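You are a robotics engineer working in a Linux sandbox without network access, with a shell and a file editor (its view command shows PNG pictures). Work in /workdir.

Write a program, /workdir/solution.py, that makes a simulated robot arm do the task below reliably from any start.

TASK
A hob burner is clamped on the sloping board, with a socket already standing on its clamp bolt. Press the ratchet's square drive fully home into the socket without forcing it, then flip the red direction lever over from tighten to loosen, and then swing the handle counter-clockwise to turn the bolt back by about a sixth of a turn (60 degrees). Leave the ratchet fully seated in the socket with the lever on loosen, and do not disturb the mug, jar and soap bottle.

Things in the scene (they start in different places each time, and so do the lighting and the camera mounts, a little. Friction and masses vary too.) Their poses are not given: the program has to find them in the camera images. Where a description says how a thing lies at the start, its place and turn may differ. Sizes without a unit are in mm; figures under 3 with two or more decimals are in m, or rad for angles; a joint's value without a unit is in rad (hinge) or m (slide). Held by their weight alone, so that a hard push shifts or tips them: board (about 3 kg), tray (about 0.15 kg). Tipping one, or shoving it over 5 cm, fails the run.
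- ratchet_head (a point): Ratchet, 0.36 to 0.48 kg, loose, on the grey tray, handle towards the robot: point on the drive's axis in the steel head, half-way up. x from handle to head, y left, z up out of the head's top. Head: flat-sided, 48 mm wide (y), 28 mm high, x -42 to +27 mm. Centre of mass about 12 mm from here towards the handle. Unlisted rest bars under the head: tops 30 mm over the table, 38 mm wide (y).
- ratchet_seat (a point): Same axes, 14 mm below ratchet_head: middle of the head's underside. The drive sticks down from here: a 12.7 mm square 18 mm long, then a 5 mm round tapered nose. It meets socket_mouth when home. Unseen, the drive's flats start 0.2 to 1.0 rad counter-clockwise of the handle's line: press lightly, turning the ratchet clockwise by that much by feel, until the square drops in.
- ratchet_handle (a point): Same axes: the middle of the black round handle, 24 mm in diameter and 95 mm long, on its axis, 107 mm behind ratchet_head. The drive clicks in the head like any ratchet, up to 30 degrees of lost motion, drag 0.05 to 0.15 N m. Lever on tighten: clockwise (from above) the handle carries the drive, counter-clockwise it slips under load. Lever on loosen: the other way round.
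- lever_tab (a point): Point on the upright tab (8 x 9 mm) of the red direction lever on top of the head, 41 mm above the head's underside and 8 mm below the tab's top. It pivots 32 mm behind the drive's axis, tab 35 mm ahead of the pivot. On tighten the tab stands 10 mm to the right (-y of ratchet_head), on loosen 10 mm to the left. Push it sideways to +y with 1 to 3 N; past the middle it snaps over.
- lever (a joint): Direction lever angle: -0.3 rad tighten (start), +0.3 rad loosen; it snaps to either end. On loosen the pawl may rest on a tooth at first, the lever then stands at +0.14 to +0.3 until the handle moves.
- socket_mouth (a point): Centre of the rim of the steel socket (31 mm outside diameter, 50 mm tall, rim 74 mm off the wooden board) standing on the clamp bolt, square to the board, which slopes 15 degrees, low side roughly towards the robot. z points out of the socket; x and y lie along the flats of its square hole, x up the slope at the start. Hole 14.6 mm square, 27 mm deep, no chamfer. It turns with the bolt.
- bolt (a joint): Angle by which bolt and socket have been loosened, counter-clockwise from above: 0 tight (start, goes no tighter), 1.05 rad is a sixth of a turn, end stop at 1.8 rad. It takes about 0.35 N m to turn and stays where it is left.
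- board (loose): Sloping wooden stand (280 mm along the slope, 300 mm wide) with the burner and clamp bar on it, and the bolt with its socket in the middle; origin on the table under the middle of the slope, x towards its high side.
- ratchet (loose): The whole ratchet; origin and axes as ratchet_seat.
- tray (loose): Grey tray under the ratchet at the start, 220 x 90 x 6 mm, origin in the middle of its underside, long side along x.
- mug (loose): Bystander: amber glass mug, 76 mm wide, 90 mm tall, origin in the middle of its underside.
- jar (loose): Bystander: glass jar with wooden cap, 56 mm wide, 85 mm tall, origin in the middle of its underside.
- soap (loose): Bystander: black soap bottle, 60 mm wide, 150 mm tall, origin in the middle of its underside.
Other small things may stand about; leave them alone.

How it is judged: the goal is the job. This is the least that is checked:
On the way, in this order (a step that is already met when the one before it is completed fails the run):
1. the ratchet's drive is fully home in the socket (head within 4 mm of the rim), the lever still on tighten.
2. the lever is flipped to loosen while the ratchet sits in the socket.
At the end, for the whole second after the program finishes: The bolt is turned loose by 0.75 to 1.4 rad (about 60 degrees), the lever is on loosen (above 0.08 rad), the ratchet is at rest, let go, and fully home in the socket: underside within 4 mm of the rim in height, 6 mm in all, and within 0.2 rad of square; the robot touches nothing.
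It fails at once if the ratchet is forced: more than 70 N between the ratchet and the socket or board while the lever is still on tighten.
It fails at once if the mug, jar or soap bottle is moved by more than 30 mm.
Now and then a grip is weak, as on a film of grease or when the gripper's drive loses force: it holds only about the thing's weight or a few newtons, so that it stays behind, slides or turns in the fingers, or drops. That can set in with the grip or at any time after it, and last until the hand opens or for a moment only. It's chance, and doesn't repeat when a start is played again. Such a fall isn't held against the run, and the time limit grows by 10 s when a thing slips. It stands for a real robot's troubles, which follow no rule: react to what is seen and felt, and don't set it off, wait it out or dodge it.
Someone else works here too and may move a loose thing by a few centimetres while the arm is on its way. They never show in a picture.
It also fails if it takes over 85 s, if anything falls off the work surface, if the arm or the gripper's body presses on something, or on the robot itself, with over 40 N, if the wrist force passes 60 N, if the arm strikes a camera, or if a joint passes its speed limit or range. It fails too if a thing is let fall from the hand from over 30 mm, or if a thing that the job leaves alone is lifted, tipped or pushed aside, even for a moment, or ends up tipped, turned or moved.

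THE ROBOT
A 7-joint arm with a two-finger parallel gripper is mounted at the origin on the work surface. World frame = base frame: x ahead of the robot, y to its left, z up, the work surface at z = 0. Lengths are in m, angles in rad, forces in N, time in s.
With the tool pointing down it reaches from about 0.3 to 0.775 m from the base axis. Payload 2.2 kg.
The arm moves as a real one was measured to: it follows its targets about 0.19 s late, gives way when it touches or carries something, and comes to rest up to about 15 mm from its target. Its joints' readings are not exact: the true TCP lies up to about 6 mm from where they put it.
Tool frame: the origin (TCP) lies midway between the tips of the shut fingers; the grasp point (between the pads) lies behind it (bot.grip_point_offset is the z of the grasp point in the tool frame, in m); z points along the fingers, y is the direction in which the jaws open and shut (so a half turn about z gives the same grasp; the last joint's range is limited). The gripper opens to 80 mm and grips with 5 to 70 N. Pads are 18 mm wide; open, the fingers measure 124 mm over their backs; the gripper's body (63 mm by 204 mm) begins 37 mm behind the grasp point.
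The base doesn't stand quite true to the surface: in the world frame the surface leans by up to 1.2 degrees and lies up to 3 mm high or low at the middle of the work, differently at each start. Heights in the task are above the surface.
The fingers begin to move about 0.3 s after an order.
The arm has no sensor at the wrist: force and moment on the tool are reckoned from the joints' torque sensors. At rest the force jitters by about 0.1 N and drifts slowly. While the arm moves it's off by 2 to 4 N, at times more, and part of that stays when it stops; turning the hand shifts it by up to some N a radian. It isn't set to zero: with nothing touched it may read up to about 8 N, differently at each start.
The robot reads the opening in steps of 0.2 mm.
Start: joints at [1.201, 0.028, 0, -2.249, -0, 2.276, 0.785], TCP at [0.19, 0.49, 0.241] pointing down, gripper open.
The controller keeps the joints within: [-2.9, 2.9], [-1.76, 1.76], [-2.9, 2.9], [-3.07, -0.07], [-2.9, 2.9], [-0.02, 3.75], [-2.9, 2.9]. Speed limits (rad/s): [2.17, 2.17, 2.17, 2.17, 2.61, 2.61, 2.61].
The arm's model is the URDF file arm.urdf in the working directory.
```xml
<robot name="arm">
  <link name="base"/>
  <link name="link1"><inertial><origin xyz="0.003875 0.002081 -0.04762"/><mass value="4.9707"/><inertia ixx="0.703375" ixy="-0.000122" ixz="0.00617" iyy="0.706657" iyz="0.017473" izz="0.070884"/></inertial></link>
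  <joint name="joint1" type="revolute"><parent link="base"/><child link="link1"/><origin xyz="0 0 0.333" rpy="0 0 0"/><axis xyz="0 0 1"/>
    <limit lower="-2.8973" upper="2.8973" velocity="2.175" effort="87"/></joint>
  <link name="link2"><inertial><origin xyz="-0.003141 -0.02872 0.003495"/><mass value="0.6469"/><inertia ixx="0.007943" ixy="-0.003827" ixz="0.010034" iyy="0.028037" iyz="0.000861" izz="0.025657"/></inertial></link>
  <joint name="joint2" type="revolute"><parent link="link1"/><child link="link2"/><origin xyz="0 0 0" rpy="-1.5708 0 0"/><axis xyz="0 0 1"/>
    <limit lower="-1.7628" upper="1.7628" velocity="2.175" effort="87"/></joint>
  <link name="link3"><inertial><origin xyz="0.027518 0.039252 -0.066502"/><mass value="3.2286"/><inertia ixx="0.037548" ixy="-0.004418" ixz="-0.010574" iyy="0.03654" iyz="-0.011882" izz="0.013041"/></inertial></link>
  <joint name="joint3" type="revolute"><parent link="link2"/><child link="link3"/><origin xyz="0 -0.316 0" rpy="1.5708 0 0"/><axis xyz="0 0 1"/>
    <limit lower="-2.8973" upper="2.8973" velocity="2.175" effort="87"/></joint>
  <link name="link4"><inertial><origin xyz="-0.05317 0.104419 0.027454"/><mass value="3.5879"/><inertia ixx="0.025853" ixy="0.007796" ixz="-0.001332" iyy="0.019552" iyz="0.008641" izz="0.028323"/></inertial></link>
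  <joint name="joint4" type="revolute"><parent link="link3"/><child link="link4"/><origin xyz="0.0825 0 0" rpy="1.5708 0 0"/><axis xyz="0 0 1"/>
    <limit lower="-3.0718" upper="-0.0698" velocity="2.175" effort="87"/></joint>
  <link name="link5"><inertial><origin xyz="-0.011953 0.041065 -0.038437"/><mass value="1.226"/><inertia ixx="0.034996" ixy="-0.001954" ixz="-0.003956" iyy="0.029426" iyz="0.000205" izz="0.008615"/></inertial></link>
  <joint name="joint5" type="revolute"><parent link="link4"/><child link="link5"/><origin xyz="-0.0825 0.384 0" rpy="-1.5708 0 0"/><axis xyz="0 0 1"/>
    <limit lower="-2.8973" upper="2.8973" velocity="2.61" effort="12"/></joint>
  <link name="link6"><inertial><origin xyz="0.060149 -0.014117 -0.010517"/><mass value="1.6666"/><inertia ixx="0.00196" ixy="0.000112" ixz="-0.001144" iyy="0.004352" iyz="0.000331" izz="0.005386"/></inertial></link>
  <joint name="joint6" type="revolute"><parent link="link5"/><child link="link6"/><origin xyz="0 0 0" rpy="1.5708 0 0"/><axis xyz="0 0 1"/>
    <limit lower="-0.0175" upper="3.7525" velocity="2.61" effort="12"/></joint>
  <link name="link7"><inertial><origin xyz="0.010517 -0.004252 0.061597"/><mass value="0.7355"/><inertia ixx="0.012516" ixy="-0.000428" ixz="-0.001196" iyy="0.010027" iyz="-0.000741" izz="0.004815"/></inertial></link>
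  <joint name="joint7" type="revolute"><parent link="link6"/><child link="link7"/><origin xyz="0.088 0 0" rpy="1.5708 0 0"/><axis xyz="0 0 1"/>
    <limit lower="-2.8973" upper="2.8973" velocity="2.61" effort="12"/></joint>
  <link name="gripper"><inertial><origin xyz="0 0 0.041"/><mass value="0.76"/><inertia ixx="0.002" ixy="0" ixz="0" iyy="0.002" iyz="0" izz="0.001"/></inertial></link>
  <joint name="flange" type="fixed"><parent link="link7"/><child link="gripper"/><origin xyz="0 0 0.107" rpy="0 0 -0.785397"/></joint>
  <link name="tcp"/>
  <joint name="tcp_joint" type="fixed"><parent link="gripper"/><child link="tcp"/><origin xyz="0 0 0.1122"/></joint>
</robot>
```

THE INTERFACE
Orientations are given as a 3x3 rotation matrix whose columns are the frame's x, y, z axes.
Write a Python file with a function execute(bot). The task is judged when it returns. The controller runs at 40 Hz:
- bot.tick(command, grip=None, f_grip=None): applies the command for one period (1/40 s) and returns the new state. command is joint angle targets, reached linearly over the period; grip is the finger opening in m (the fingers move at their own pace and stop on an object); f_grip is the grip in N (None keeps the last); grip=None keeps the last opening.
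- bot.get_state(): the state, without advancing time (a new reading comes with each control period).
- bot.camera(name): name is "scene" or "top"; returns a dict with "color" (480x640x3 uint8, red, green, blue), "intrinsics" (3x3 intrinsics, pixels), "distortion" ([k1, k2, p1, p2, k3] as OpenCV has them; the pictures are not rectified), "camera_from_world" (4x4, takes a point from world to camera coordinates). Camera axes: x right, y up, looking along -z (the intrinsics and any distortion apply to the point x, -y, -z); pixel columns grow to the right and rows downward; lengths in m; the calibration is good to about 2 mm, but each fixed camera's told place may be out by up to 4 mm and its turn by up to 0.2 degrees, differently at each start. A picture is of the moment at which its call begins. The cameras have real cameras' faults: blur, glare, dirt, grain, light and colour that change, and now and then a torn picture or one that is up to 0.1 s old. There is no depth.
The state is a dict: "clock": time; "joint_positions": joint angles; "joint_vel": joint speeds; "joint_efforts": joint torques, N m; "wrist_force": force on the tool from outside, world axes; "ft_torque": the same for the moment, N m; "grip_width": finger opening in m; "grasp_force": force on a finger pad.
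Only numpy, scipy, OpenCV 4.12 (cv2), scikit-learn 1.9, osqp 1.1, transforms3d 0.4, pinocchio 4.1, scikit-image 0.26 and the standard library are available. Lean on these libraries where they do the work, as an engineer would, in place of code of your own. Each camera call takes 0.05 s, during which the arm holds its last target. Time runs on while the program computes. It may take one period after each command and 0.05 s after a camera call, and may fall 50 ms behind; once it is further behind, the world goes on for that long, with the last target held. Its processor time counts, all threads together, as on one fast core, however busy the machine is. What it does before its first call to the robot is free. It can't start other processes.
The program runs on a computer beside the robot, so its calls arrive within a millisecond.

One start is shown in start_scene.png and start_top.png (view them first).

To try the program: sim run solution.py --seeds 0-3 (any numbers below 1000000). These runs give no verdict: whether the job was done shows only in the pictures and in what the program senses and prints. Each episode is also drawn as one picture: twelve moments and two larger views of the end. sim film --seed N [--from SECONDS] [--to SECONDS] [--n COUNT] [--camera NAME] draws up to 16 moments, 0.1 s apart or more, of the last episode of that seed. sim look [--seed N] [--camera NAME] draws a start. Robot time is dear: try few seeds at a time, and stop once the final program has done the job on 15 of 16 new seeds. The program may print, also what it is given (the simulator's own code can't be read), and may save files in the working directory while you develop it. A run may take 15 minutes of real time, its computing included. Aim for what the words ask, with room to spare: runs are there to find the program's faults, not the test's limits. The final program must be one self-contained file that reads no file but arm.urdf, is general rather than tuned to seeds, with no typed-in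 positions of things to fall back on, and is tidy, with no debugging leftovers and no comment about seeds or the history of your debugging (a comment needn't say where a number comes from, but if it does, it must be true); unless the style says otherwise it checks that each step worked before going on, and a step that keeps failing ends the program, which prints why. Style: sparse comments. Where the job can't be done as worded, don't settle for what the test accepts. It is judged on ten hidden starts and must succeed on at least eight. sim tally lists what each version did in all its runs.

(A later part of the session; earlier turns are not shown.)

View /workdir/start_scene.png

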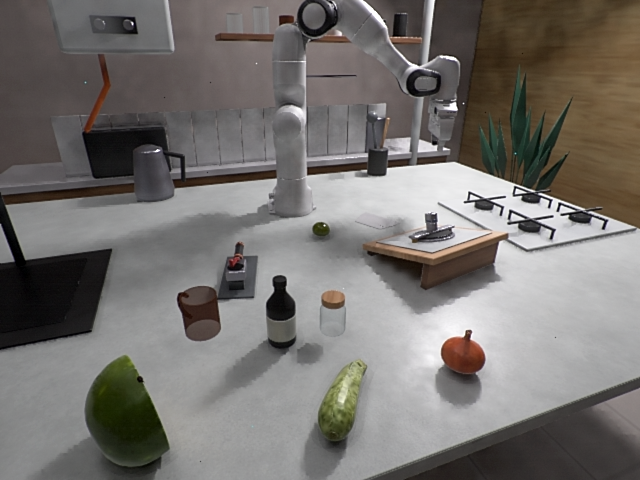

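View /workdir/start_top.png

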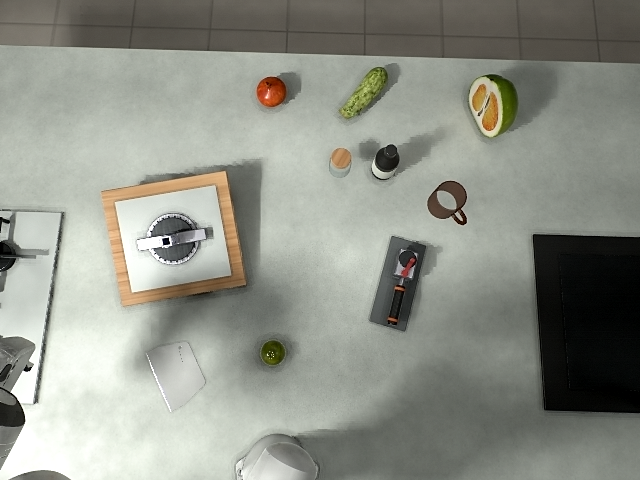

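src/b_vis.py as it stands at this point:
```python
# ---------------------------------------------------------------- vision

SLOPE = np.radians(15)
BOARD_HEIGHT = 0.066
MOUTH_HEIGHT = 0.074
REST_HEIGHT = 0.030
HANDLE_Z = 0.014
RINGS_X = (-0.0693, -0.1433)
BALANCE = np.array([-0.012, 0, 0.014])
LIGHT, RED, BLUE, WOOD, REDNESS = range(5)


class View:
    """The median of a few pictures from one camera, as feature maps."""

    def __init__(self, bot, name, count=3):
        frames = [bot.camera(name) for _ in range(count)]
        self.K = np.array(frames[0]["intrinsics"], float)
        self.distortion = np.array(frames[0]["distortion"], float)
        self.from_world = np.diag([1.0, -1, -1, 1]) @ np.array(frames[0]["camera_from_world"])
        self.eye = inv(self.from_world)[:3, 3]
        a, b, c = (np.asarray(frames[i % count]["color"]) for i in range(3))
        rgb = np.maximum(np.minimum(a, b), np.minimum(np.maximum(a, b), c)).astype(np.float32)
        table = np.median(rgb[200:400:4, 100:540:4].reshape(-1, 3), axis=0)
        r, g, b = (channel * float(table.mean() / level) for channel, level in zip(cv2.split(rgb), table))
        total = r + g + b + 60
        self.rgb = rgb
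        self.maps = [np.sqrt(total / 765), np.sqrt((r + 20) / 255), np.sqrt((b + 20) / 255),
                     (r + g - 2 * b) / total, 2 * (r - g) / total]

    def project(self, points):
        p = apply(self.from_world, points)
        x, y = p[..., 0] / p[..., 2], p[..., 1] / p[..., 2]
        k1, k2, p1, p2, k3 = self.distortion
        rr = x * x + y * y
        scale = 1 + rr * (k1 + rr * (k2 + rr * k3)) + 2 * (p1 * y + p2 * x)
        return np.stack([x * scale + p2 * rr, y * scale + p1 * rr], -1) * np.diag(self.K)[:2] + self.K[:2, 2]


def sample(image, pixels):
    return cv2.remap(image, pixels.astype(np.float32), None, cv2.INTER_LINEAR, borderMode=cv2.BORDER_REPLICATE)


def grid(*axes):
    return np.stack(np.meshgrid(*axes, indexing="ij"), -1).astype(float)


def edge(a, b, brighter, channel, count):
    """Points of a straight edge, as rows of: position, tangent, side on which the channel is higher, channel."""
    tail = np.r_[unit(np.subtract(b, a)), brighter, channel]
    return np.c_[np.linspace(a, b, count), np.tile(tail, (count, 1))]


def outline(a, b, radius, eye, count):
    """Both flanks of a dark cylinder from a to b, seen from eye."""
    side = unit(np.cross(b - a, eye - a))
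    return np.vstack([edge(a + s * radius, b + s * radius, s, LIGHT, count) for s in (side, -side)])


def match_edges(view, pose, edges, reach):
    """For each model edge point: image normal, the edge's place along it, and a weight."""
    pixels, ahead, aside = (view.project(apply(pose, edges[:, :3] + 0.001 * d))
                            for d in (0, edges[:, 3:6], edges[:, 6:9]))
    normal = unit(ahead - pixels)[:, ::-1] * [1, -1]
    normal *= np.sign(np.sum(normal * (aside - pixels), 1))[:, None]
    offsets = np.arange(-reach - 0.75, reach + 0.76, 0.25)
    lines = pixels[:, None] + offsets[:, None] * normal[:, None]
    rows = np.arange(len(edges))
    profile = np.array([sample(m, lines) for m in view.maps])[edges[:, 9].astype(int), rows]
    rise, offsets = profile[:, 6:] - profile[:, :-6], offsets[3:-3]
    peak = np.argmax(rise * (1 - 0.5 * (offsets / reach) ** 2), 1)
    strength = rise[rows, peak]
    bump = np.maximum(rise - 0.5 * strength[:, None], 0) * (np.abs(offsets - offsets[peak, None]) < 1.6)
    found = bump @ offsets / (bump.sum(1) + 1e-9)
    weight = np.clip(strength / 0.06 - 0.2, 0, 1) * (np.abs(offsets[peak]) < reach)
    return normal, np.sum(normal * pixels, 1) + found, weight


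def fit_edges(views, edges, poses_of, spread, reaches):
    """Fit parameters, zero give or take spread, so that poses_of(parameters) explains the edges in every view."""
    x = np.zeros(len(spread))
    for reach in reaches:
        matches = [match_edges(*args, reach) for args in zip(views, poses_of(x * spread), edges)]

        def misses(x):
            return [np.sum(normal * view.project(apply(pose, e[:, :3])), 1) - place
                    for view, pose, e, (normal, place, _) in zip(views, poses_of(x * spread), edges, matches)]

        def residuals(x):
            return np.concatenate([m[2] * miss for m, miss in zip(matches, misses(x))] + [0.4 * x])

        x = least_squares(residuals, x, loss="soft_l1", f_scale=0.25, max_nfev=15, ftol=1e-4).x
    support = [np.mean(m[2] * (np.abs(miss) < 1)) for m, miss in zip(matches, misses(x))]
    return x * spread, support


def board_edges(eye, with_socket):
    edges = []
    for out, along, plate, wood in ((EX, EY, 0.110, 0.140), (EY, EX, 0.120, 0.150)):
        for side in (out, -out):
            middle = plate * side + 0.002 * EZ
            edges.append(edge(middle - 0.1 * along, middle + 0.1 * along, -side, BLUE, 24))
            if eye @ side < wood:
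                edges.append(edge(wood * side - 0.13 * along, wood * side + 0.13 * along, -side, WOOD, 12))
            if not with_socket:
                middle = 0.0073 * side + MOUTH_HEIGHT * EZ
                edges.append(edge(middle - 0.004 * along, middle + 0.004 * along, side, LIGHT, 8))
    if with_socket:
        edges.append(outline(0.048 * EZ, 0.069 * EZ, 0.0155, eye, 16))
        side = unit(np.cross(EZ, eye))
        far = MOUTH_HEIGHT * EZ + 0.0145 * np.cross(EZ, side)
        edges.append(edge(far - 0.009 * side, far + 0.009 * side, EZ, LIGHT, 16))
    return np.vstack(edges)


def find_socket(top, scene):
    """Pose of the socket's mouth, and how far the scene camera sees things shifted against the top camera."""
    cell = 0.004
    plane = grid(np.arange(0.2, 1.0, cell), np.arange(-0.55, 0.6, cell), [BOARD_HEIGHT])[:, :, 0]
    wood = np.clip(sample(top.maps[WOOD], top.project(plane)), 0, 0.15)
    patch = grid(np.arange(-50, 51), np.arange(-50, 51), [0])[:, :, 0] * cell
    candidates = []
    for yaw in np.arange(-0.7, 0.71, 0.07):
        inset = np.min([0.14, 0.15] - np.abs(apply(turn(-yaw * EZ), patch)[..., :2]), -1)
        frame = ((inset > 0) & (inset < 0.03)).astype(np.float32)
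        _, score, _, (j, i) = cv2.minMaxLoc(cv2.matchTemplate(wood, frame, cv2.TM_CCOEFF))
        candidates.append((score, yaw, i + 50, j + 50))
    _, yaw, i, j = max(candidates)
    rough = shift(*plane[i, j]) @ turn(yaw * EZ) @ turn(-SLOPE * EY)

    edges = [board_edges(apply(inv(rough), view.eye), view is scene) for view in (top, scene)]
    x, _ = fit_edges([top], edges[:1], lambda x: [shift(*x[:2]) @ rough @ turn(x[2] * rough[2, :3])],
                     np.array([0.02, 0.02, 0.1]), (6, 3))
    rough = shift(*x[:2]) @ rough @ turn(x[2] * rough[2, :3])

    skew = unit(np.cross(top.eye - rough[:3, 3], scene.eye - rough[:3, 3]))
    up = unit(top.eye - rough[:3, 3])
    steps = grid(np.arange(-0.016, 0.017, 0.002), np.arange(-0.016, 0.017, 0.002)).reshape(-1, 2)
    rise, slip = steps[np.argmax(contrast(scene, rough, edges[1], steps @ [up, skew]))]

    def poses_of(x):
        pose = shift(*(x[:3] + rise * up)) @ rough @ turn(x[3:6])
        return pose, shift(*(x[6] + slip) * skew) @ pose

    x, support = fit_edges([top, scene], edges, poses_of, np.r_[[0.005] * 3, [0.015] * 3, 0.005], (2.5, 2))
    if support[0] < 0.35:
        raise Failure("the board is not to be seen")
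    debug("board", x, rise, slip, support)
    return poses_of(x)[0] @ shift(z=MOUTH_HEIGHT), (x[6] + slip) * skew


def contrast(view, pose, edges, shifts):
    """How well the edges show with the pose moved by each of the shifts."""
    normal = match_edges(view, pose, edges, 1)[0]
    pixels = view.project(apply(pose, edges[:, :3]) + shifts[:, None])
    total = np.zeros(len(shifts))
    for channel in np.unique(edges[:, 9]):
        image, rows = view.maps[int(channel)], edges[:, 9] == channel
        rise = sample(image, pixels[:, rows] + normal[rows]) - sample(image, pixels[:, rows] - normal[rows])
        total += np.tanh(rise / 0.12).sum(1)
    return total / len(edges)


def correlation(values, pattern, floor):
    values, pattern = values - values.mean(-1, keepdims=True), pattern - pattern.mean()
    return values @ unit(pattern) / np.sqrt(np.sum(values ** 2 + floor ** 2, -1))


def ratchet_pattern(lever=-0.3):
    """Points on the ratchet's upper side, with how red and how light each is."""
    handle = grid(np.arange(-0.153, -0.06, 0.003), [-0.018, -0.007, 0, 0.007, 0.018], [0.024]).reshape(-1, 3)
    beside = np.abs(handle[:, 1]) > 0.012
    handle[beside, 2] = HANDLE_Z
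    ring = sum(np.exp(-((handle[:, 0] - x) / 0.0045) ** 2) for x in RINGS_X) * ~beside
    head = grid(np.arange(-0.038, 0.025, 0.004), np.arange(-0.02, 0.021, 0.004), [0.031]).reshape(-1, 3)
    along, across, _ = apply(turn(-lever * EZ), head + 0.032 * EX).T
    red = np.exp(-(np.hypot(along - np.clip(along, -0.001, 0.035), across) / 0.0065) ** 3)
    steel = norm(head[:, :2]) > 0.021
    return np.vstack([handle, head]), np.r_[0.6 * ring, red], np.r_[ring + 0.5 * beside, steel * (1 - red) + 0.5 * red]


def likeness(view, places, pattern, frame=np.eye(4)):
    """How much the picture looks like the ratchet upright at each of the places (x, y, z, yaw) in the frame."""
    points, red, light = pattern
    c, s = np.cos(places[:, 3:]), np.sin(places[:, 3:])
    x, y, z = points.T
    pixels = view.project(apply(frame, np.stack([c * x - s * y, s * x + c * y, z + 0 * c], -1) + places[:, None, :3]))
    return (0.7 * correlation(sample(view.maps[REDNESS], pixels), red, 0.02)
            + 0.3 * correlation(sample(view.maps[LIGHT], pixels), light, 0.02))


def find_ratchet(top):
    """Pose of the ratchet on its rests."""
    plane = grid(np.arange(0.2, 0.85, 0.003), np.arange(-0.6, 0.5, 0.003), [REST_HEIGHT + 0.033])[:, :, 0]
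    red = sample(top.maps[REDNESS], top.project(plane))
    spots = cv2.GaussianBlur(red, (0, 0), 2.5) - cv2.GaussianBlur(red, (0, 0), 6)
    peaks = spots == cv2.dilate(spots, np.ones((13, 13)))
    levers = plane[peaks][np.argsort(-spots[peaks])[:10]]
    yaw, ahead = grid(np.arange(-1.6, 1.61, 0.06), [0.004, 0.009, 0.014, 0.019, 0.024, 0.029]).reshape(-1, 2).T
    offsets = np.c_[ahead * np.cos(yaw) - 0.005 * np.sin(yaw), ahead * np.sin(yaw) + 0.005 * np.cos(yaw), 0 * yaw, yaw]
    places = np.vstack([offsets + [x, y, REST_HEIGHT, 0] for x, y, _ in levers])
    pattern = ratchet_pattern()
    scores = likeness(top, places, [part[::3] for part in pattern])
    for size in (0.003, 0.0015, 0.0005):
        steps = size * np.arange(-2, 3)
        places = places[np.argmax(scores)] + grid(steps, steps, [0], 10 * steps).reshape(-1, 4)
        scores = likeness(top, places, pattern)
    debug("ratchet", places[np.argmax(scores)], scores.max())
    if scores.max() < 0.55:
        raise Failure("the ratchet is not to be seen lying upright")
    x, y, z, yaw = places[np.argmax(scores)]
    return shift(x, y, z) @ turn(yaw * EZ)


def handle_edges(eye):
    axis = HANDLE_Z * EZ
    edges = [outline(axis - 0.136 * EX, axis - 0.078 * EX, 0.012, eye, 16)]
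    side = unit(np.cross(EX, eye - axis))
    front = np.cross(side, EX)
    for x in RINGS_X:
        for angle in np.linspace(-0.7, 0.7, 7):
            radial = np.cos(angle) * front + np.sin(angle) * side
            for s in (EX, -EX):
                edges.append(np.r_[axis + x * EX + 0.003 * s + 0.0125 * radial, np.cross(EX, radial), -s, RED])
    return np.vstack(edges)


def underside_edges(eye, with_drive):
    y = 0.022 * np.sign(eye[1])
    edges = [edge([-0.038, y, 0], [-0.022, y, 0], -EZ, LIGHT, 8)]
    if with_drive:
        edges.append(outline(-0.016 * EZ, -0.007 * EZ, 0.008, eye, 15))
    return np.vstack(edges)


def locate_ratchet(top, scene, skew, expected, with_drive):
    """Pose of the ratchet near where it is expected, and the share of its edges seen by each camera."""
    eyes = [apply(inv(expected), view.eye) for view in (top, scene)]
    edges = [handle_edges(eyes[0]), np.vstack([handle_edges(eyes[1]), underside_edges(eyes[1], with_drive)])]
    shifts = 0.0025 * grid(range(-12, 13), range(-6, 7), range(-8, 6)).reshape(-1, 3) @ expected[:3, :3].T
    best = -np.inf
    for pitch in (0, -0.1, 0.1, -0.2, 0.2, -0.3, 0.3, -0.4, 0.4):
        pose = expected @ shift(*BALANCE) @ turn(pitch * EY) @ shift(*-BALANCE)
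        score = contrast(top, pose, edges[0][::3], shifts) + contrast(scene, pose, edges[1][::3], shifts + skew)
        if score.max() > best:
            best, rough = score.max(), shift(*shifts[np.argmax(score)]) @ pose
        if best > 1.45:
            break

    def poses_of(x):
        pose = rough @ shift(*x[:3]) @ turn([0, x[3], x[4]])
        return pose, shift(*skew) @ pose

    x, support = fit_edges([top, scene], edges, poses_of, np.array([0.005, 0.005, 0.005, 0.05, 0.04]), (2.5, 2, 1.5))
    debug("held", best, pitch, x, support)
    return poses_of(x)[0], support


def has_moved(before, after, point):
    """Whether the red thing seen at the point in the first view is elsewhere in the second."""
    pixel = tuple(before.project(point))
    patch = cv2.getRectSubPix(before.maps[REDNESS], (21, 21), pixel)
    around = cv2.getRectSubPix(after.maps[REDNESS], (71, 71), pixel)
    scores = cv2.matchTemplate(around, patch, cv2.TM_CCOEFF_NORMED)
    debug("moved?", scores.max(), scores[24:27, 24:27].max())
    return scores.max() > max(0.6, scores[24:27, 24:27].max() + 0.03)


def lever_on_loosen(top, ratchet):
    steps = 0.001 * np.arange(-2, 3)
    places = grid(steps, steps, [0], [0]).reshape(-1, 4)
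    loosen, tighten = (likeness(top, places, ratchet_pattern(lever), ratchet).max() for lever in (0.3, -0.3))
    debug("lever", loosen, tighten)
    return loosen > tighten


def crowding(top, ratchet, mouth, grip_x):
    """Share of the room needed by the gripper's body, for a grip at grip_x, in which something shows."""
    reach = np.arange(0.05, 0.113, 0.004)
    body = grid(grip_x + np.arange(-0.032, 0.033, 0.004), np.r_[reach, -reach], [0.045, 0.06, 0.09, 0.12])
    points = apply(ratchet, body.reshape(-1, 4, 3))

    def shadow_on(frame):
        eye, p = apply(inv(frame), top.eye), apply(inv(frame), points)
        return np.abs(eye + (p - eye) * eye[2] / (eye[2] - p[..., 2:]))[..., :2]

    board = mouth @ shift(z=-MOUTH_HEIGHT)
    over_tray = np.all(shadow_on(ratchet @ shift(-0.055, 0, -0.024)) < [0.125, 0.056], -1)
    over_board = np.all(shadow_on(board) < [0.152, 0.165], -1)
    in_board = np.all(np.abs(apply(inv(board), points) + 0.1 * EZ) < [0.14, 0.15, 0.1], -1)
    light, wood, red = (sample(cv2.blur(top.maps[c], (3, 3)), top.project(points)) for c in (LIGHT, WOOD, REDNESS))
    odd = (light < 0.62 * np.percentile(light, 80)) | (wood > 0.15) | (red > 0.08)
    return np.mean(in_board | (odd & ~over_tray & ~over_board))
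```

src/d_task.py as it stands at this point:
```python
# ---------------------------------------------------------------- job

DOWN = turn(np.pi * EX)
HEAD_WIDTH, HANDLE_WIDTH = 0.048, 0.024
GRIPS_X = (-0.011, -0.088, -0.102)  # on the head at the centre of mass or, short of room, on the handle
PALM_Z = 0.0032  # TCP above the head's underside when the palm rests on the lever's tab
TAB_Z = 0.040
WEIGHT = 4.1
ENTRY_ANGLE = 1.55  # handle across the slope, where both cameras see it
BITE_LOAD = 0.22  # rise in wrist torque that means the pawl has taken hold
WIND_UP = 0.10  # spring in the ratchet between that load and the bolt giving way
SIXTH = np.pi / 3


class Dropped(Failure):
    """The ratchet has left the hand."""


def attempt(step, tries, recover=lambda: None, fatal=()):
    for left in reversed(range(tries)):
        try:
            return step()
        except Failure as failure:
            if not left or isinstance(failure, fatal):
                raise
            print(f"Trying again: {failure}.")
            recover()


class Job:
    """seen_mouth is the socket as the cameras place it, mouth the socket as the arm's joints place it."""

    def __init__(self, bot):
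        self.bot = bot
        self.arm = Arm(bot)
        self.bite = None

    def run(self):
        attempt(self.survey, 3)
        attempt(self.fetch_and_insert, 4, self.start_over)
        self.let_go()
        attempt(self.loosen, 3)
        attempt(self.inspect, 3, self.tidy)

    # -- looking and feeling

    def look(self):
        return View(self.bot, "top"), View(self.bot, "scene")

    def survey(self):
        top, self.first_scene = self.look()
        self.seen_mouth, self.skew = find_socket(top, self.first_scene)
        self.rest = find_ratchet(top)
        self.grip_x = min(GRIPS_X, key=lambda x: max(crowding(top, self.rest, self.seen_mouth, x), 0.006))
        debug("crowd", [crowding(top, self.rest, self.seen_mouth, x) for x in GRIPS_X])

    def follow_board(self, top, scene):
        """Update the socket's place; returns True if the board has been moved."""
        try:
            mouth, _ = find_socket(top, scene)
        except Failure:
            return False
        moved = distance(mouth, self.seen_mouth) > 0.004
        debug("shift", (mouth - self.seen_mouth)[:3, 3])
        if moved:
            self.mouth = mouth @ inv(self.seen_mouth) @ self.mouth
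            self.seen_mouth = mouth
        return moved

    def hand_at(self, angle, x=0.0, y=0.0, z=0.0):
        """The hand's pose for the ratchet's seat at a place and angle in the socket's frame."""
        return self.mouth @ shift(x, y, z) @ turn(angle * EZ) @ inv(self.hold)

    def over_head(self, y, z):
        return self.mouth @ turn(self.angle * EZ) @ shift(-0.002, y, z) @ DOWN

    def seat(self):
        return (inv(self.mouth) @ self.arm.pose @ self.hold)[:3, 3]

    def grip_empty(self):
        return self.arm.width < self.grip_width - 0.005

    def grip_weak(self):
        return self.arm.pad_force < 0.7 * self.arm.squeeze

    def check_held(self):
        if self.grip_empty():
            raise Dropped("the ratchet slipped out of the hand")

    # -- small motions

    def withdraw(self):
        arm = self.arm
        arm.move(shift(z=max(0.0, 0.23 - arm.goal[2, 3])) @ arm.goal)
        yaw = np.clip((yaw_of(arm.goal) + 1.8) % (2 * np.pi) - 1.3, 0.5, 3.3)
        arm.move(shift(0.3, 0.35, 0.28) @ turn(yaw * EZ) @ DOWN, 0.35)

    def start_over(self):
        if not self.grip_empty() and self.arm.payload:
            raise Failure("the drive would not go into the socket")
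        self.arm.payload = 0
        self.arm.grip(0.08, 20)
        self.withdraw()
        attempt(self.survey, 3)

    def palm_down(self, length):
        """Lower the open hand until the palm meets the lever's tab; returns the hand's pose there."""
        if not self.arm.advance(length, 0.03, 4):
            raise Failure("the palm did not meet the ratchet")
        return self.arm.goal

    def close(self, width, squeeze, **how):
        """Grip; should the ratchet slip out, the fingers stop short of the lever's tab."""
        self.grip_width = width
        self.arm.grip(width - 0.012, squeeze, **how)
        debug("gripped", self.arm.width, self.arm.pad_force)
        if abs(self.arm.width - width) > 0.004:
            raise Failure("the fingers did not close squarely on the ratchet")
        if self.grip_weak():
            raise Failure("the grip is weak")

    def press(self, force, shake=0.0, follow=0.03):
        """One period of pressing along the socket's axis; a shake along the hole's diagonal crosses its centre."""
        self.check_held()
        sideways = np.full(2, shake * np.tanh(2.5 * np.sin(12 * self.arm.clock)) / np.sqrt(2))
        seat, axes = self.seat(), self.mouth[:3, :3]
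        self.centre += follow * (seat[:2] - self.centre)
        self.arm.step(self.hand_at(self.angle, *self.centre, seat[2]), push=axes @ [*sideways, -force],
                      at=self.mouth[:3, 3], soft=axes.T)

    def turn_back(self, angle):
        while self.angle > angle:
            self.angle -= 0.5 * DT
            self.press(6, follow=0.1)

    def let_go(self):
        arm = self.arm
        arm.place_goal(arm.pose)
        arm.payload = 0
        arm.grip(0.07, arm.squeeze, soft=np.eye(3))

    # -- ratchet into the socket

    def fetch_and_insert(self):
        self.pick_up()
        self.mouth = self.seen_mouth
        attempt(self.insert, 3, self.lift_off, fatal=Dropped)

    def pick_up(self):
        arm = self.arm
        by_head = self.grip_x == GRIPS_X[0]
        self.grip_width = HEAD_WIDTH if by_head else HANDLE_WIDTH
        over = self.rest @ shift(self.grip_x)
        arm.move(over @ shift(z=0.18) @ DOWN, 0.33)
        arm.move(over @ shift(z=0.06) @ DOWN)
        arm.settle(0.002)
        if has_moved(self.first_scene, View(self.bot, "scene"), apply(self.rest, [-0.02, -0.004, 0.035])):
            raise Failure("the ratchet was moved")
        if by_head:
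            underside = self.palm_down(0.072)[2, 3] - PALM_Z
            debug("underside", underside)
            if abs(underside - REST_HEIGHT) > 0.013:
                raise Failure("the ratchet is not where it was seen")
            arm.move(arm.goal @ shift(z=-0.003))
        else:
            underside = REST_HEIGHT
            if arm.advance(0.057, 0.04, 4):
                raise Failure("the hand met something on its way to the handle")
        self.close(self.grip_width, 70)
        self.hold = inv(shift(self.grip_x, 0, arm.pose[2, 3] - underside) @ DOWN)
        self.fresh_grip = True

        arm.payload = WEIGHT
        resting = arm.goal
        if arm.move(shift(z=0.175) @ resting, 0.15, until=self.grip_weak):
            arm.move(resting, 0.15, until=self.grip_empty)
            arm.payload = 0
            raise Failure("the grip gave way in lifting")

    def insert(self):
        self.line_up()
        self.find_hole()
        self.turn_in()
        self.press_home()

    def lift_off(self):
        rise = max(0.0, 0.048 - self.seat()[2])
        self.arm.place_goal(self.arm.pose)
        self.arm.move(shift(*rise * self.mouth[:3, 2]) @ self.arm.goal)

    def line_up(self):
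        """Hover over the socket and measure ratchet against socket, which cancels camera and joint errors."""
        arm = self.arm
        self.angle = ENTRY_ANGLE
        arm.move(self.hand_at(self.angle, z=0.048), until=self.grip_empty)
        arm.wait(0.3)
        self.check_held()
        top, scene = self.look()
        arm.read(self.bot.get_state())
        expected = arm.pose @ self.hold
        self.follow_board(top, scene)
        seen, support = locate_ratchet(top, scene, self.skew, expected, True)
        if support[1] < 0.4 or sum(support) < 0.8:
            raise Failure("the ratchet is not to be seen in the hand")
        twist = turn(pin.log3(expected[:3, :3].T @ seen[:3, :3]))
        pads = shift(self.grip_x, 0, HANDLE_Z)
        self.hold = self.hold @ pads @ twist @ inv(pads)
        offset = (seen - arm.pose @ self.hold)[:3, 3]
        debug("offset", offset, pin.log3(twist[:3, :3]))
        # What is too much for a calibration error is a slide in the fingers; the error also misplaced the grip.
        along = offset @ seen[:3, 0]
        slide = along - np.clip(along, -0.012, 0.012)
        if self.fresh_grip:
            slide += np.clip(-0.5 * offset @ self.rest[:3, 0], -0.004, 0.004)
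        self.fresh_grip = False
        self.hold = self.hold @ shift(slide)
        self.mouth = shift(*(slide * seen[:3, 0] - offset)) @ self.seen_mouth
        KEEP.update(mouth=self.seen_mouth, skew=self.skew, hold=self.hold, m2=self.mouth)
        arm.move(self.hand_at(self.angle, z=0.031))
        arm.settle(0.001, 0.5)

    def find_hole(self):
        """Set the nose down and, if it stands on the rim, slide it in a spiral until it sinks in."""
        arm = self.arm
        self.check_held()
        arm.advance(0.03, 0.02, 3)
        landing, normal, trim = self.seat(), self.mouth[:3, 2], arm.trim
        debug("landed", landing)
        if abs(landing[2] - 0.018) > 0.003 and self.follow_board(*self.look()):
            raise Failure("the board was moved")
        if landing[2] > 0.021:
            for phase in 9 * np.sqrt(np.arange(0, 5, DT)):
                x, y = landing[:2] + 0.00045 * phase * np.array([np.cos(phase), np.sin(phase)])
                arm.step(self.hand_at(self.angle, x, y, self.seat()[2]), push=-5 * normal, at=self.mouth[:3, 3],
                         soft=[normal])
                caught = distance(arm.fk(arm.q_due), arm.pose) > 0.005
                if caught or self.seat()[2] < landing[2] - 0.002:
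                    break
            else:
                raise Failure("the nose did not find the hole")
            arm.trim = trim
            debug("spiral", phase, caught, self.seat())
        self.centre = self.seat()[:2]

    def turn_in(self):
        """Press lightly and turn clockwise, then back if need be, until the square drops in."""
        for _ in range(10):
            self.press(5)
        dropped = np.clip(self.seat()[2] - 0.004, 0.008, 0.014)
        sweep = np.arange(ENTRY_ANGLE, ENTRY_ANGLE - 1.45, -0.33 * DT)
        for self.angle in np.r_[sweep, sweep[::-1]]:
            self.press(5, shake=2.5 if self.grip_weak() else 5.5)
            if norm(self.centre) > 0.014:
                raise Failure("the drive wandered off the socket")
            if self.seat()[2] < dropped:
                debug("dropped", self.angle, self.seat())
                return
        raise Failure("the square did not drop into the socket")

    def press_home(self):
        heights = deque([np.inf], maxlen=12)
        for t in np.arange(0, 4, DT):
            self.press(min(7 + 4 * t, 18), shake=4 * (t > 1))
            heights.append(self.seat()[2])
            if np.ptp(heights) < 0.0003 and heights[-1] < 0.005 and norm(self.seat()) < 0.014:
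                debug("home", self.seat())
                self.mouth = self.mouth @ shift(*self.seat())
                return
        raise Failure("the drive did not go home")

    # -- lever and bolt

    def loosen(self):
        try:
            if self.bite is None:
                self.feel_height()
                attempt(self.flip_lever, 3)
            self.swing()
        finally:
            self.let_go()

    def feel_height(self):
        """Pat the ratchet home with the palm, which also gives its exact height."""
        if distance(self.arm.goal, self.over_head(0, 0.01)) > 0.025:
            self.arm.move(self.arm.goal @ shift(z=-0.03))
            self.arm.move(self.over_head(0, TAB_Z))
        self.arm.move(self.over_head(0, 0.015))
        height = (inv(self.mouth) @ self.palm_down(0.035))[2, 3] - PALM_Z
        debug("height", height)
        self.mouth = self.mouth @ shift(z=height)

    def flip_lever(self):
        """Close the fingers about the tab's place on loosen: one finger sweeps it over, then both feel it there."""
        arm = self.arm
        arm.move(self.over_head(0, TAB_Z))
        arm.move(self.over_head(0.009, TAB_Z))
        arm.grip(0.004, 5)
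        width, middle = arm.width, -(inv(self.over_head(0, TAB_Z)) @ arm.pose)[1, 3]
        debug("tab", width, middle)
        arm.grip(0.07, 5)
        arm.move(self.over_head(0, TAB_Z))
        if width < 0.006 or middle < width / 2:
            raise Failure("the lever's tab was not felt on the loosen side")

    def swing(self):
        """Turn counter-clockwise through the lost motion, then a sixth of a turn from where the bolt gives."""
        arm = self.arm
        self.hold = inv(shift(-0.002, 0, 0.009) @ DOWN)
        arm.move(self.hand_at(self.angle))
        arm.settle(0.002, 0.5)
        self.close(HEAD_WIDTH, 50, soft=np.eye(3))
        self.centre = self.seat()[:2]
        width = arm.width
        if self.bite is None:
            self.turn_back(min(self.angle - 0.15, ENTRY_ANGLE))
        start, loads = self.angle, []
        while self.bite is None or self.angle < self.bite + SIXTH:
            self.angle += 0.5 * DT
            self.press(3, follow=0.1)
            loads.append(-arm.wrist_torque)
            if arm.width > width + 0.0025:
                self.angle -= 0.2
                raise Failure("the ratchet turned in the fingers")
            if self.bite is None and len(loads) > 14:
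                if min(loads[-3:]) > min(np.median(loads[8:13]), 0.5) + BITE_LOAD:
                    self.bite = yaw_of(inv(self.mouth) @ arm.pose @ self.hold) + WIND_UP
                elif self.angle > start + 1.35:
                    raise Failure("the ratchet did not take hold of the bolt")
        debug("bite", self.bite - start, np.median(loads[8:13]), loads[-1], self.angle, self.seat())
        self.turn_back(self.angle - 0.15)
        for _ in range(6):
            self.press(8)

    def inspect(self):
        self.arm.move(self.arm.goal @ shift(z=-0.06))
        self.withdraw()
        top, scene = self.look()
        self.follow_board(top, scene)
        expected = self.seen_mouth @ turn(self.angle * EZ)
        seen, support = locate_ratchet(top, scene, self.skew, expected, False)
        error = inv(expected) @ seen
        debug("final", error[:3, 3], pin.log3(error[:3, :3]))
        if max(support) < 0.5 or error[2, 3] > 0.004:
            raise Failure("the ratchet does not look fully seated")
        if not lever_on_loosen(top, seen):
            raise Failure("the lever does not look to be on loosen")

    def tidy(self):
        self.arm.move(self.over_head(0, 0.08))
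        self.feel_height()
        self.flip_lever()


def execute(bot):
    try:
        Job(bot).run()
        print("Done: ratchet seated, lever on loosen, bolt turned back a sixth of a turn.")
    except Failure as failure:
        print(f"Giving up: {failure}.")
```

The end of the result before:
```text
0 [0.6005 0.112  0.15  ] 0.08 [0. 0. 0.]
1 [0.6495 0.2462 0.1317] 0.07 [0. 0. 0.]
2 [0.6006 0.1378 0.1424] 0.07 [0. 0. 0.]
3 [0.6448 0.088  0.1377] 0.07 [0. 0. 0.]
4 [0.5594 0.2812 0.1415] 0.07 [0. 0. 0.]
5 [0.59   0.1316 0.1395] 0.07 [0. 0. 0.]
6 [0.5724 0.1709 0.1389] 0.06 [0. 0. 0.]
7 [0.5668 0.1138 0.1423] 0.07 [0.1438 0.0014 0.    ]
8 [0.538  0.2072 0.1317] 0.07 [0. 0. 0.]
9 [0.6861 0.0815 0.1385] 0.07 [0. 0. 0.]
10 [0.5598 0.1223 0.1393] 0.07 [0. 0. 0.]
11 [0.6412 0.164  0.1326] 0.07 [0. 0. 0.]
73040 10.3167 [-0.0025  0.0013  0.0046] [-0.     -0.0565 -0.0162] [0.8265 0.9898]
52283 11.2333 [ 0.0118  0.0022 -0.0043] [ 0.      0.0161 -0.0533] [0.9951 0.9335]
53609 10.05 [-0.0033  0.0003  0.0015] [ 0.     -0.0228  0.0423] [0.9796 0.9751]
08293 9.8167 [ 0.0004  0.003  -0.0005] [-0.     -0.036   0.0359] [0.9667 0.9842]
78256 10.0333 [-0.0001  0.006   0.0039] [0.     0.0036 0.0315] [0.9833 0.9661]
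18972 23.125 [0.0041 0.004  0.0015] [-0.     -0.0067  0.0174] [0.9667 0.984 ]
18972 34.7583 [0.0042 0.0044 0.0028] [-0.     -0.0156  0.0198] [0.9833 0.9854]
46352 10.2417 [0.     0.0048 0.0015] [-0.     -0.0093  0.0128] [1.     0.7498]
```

```bash
cd /workdir; sed -i 's/\[-0.038, y, 0\], \[-0.022, y, 0\], -EZ, LIGHT, 8/[-0.038, y, 0.001], [-0.022, y, 0.001], -EZ, LIGHT, 12/; s/0.005, 0.005, 0.005, 0.05, 0.04/0.005, 0.005, 0.005, 0.015, 0.04/' src/b_vis.py; sed -i 's/landing\[2\] > 0.021/landing[2] > 0.0205/' src/d_task.py
cat > go.sh <<'E'
cat src/*.py > dev.py; sim run dev.py --seeds $1 | grep -v -e drawn -e ' board \[' -e printed: | sed 's/(forces smoothed.*limit)//'
E
sh go.sh 7-14
```

```text
seed 7: ran (36.93 s, 0.68 s of it while the program computed)
  peaks : {'wrist_N': 16.23, 'joint_speed': 0.74}
    0.0 ratchet [ 0.6315 -0.1401  0.03    0.275 ] 0.8226
    0.0 crowd [0.1438 0.0014 0.    ]
    3.7 moved? 0.9987 0.9987
    6.5 gripped 0.0229 69.5048
    9.8 shift [-0.0007  0.0003 -0.0004]
    9.8 held 1.1561 0.4 [ 0.0016 -0.0026  0.0007  0.0024 -0.0158] [0.4788 0.7427]
    9.8 offset [-0.0039  0.0017 -0.0001] [ 0.      0.0024 -0.0158]
    11.8 landed [0.001  0.     0.0253]
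    11.8 shift [-0.0007  0.0001 -0.0002]
    12.1 spiral 0.0 False [ 0.0009 -0.0005  0.0215]
    12.9 dropped 1.352 [0.0049 0.0007 0.0136]
    Trying again: the drive did not go home.
    18.4 shift [-0.0006 -0.0001 -0.0003]
    18.4 held 0.5678 0.4 [ 0.0045 -0.0004  0.0173 -0.1433 -0.0057] [0.437  0.4008]
    18.4 offset [-0.002  -0.0224 -0.0128] [ 0.0011 -0.5432 -0.0056]
    21.9 landed [ 0.0002 -0.0101  0.0121]
    21.9 shift [-0.0002  0.0002 -0.0002]
    22.9 dropped 1.4097 [ 0.0041 -0.0055  0.0076]
    24.9 home [ 0.0032 -0.0048 -0.0081]
    Trying again: the palm did not meet the ratchet.
    Trying again: the palm did not meet the ratchet.
    Giving up: the palm did not meet the ratchet.
    log 14785
seed 8: ran (49.72 s, 0.79 s of it while the program computed)
  peaks : {'wrist_N': 11.84, 'joint_speed': 0.71}; upsets: ['board was moved 16 mm at 11.2 s']
    0.0 ratchet [ 0.456  -0.3237  0.03   -0.555 ] 0.8976
    0.0 crowd [0. 0. 0.]
    4.2 moved? 0.9978 0.9978
    6.4 underside 0.0319
    7.5 gripped 0.0477 69.5718
    12.0 shift [ 0.0088  0.0136 -0.0006]
    12.0 held 1.8194 0 [-0.0004 -0.001   0.0026 -0.0146 -0.0144] [1.     0.9255]
    12.0 offset [-0.0002 -0.0007 -0.0053] [-0.     -0.0146 -0.0144]
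    14.0 landed [0.0013 0.0001 0.0185]
    14.9 dropped 1.3437 [ 0.0007 -0.0002  0.0138]
    15.6 home [ 0.0005 -0.0009  0.0007]
    17.3 height 0.0015
    19.1 tab 0.0092 0.0092
    21.9 gripped 0.0488 48.1883
    25.6 bite 0.6158 0.4404 0.7942 2.8563 [-0.002  -0.0009  0.0003]
    29.1 shift [ 0.0001 -0.0004  0.0009]
    29.1 held 0.6701 0.4 [-0.0022  0.0044  0.0003 -0.0023  0.0262] [0.2462 0.5409]
    29.1 final [0.0264 0.0119 0.0044] [0.0013 0.0977 0.0262]
    Trying again: the ratchet does not look fully seated.
    33.0 height -0.0017
    34.9 tab 0.0092 0.0101
    38.5 shift [ 0.0001 -0.0004  0.0009]
    38.5 held 0.6742 0.4 [-0.0023  0.0051  0.001  -0.0069  0.0313] [0.2362 0.5212]
    38.5 final [0.0264 0.0126 0.0051] [0.0016 0.0931 0.0312]
    Trying again: the ratchet does not look fully seated.
    42.4 height 0.0001
    44.2 tab 0.0092 0.0101
    47.9 shift [ 0.0002 -0.0006  0.0012]
    47.9 held 0.6843 0.4 [-0.0028  0.0016  0.002  -0.0135 -0.0109] [0.2626 0.5324]
    47.9 final [0.0259 0.0091 0.0061] [-0.0005  0.0865 -0.0109]
    Giving up: the ratchet does not look fully seated.
    log 39403
seed 9: ran (55.35 s, 0.23 s of it while the program computed)
  peaks : {'wrist_N': 11.51, 'joint_speed': 0.69}; upsets: ['board was moved 22 mm at 10.0 s']
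    0.0 ratchet [ 0.5129 -0.1703  0.03    0.19  ] 0.825
    0.0 crowd [0. 0. 0.]
    3.7 moved? 0.9963 0.9963
    6.0 underside 0.0313
    7.1 gripped 0.0482 68.3366
    10.6 shift [-0.0198 -0.0104 -0.0004]
    10.6 held 1.6801 0 [-0.0002  0.0039 -0.0004 -0.0025  0.0383] [1.     0.7941]
    10.6 offset [ 0.0013 -0.0026  0.0024] [-0.     -0.0025  0.0383]
    13.0 landed [ 0.0001 -0.0003  0.0168]
    15.4 dropped 0.8487 [0.0034 0.0008 0.0125]
    16.1 home [ 0.0033 -0.0001 -0.0011]
    17.8 height 0.0022
    19.8 tab 0.0039 0.0101
    Trying again: the lever's tab was not felt on the loosen side.
    23.1 tab 0.0039 0.0093
    Trying again: the lever's tab was not felt on the loosen side.
    26.5 tab 0.0039 0.0092
    Trying again: the lever's tab was not felt on the loosen side.
    30.5 height -0.0003
    32.5 tab 0.0039 0.0098
    Trying again: the lever's tab was not felt on the loosen side.
    35.9 tab 0.0039 0.009
    Trying again: the lever's tab was not felt on the loosen side.
    39.2 tab 0.0039 0.0102
    Trying again: the lever's tab was not felt on the loosen side.
    43.3 height -0.0001
    45.3 tab 0.0039 0.0099
    Trying again: the lever's tab was not felt on the loosen side.
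    48.6 tab 0.0039 0.0095
    Trying again: the lever's tab was not felt on the loosen side.
    52.0 tab 0.0039 0.0094
    Giving up: the lever's tab was not felt on the loosen side.
    log 85381
seed 10: ran (31.25 s, 0.42 s of it while the program computed)
  peaks : {'wrist_N': 12.78, 'joint_speed': 0.7}
    0.0 ratchet [ 0.4689 -0.3756  0.03   -0.305 ] 0.851
    0.0 crowd [0. 0. 0.]
    4.3 moved? 0.9922 0.9922
    6.5 underside 0.0317
    7.7 gripped 0.048 68.9338
    11.4 shift [-0.0006  0.0001 -0.0009]
    11.4 held 1.9202 0 [-0.0013  0.0004 -0.0014  0.0065  0.0206] [1.     0.9823]
    11.4 offset [-0.0025 -0.0007 -0.002 ] [-0.      0.0065  0.0206]
    13.5 landed [0.0009 0.0004 0.0172]
    15.5 dropped 0.9642 [0.0007 0.0003 0.013 ]
    16.2 home [ 0.0006 -0.0002 -0.0007]
    17.9 height 0.002
    19.8 tab 0.0092 0.0092
    22.5 gripped 0.0497 47.3099
    25.9 bite 0.4653 0.4436 0.7957 2.3142 [-0.0036  0.0007  0.0001]
    29.4 shift [-0.0004  0.0001 -0.0006]
    29.4 held 0.7506 0.4 [-0.0015  0.0013 -0.0042  0.0544  0.0223] [0.101  0.8022]
    29.4 final [-0.0315  0.0138  0.0008] [-0.      0.0544  0.0223]
    29.4 lever -0.0264 -0.1628
    Done: ratchet seated, lever on loosen, bolt turned back a sixth of a turn.
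    log 82652
seed 11: ran (42.53 s, 0.65 s of it while the program computed)
  peaks : {'wrist_N': 13.11, 'joint_speed': 0.7}
    0.0 ratchet [ 0.4802 -0.2928  0.03   -0.685 ] 0.8605
    0.0 crowd [0. 0. 0.]
    4.0 moved? 0.982 0.982
    6.3 underside 0.0293
    7.5 gripped 0.048 68.6993
    11.6 shift [ 0.0001  0.0001 -0.    ]
    11.6 held 1.8261 0 [ 0.0011 -0.0027  0.0015 -0.0135 -0.0374] [0.9833 0.9895]
    11.6 offset [-0.006   0.0051 -0.0032] [-0.     -0.0135 -0.0374]
    13.6 landed [ 0.0012 -0.0002  0.0167]
    14.2 dropped 1.4345 [-0.0004 -0.0055  0.0116]
    16.3 home [-0.0009 -0.0041 -0.0033]
    18.0 height 0.0023
    19.9 tab 0.0096 0.0092
    22.6 gripped 0.0482 49.1638
    27.0 bite 0.9806 0.426 0.7839 3.3095 [0.0041 0.0025 0.0008]
    30.8 shift [-0.     -0.0001 -0.0001]
    30.8 held 0.5603 0.4 [ 0.0022  0.001   0.0009 -0.0343 -0.0146] [0.6174 0.2743]
    30.8 final [ 0.0212  0.016  -0.0101] [ 0.0029 -0.4343 -0.0144]
    30.8 lever -0.0204 0.3753
    Trying again: the lever does not look to be on loosen.
    35.0 height -0.0001
    36.8 tab 0.0089 0.0087
    40.7 shift [-0.0003 -0.0003 -0.0001]
    40.7 held 0.6013 0.4 [-0.0032 -0.0188  0.0002 -0.0212 -0.1808] [0.7462 0.3397]
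    40.7 final [ 0.0165 -0.0063 -0.0128] [ 0.0362 -0.4201 -0.1785]
    40.7 lever 0.6883 0.2871
    Done: ratchet seated, lever on loosen, bolt turned back a sixth of a turn.
    log 82361
seed 12: ran (48.13 s, 0.8 s of it while the program computed)
  peaks : {'wrist_N': 13.44, 'joint_speed': 0.69}
    0.0 ratchet [ 0.5536 -0.2165  0.03   -0.35  ] 0.8424
    0.0 crowd [0. 0. 0.]
    3.9 moved? 0.9846 0.9846
    6.1 underside 0.034
    7.2 gripped 0.0477 69.1513
    11.0 shift [-0.0001  0.0001 -0.0002]
    11.0 held 1.8412 0 [-0.001  -0.0013  0.0005 -0.0155 -0.0113] [1.     0.9987]
    11.0 offset [ 0.0013  0.0036 -0.0072] [-0.     -0.0155 -0.0113]
    12.9 landed [0.0008 0.0005 0.0164]
    14.2 dropped 1.2117 [ 0.0001 -0.001   0.0121]
    14.9 home [ 0.0007 -0.0007 -0.0015]
    16.6 height 0.0007
    18.5 tab 0.0094 0.0092
    21.3 gripped 0.048 49.3106
    25.1 bite 0.7177 0.4235 0.7993 2.8243 [-0.0024  0.0019 -0.0087]
    28.4 shift [0.0003 0.0003 0.0002]
    28.4 held 0.8155 0.4 [-0.0011  0.001   0.0022 -0.0007 -0.0063] [0.3437 0.5652]
    28.4 final [0.0301 0.001  0.0199] [ 0.0013 -0.4007 -0.0062]
    Trying again: the ratchet does not look fully seated.
    32.1 height -0.0008
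    34.0 tab 0.0087 0.0092
    37.4 shift [0.0004 0.0002 0.0002]
    37.4 held 0.8267 0.4 [-0.0009  0.0011  0.0025 -0.0037 -0.0042] [0.3253 0.5742]
    37.4 final [0.0302 0.0011 0.0202] [ 0.0008 -0.4037 -0.0041]
    Trying again: the ratchet does not look fully seated.
    41.1 height -0.0001
    42.9 tab 0.0089 0.0092
    46.3 shift [0.0004 0.0003 0.0002]
    46.3 held 0.8238 0.4 [-0.0009  0.0011  0.0026 -0.0044 -0.0042] [0.3266 0.5737]
    46.3 final [0.0302 0.0011 0.0203] [ 0.0008 -0.4044 -0.0042]
    Giving up: the ratchet does not look fully seated.
    log 65284
seed 13: ran (48.17 s, 0.82 s of it while the program computed)
  peaks : {'wrist_N': 13.37, 'joint_speed': 0.69}; upsets: ['board was moved 32 mm at 1.6 s']
    0.0 ratchet [ 0.5263 -0.1193  0.03    0.26  ] 0.86
    0.0 crowd [0. 0. 0.]
    3.6 moved? 0.9894 0.9894
    5.9 underside 0.031
    7.0 gripped 0.0475 69.7135
    10.5 shift [-0.0174 -0.0265 -0.0001]
    10.5 held 1.7559 0 [-0.0013 -0.0017 -0.      0.0011 -0.008 ] [1.     0.8997]
    10.5 offset [-0.0006 -0.0015 -0.0003] [ 0.      0.0011 -0.008 ]
    12.9 landed [0.0002 0.0005 0.0168]
    13.8 dropped 1.3437 [-0.0005  0.0015  0.0126]
    14.6 home [-0.0007  0.0009 -0.0006]
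    16.3 height 0.0003
    18.1 tab 0.0094 0.0091
    20.9 gripped 0.0486 48.5676
    24.6 bite 0.6153 0.4518 0.7946 2.8563 [-0.0066 -0.0026 -0.0005]
    28.0 shift [-0.0001  0.      0.0004]
    28.0 held 0.5496 0.4 [-0.0008 -0.0006  0.0021 -0.0186 -0.0188] [0.2998 0.5189]
    28.0 final [0.0229 0.0094 0.006 ] [-0.0009  0.0814 -0.0188]
    Trying again: the ratchet does not look fully seated.
    31.8 height -0.0006
    33.6 tab 0.0096 0.0107
    37.2 shift [-0.0001  0.      0.0005]
    37.2 held 0.5492 0.4 [-0.002   0.0042  0.0014 -0.0189  0.0667] [0.3078 0.4105]
    37.2 final [0.0242 0.0117 0.0054] [0.0033 0.081  0.0666]
    Trying again: the ratchet does not look fully seated.
    41.0 height 0.0
    42.8 tab 0.0096 0.0104
    46.4 shift [-0.0001 -0.0001  0.0005]
    46.4 held 0.5061 0.4 [-0.0023  0.0045 -0.0021  0.0124  0.0324] [0.3373 0.3428]
    46.4 final [0.0235 0.007  0.002 ] [0.0016 0.1124 0.0324]
    Giving up: the ratchet does not look fully seated.
    log 73015
seed 14: ran (32.47 s, 0.9 s of it while the program computed)
  peaks : {'wrist_N': 15.41, 'joint_speed': 0.72}
    0.0 ratchet [ 0.6249 -0.1446  0.03    0.655 ] 0.8389
    0.0 crowd [0.0087 0.     0.    ]
    3.9 moved? 0.991 0.991
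    6.7 gripped 0.0229 69.8068
    9.6 shift [-0.0006 -0.0003 -0.0005]
    9.6 held 1.0858 0.4 [-0.0004 -0.0025  0.0014 -0.0095 -0.0374] [0.5053 0.8439]
    9.6 offset [-0.0065  0.0039 -0.0009] [-0.0019  0.0905 -0.0374]
    11.8 landed [-0.0007  0.0016  0.0155]
    13.1 dropped 1.2282 [-0.0013 -0.0013  0.0102]
    Trying again: the drive did not go home.
    18.7 shift [-0.0002 -0.0003 -0.0002]
    18.7 held 0.6239 0.4 [ 0.0014 -0.002   0.0204 -0.1878 -0.0279] [0.4376 0.4396]
    18.7 offset [ 0.0015 -0.0124 -0.0091] [ 0.0042 -0.4878 -0.0278]
    21.7 landed [ 0.001  -0.0098  0.0097]
    21.7 shift [-0.0006 -0.0001 -0.0005]
    22.5 dropped 1.4757 [-0.0005 -0.012   0.0077]
    Trying again: the drive did not go home.
    27.8 shift [ 0.      0.0001 -0.0001]
    27.8 held 0.9384 0.4 [ 0.0021 -0.0008  0.0141 -0.1234 -0.0188] [0.6676 0.5783]
    27.8 offset [-0.0053  0.0112 -0.0003] [ 0.0019 -0.3234 -0.0188]
    30.6 landed [ 0.0013 -0.017   0.0145]
    30.6 shift [-0.0003 -0.0002 -0.0004]
    Trying again: the drive wandered off the socket.
    Giving up: the drive would not go into the socket.
    log 92626
8 run
```

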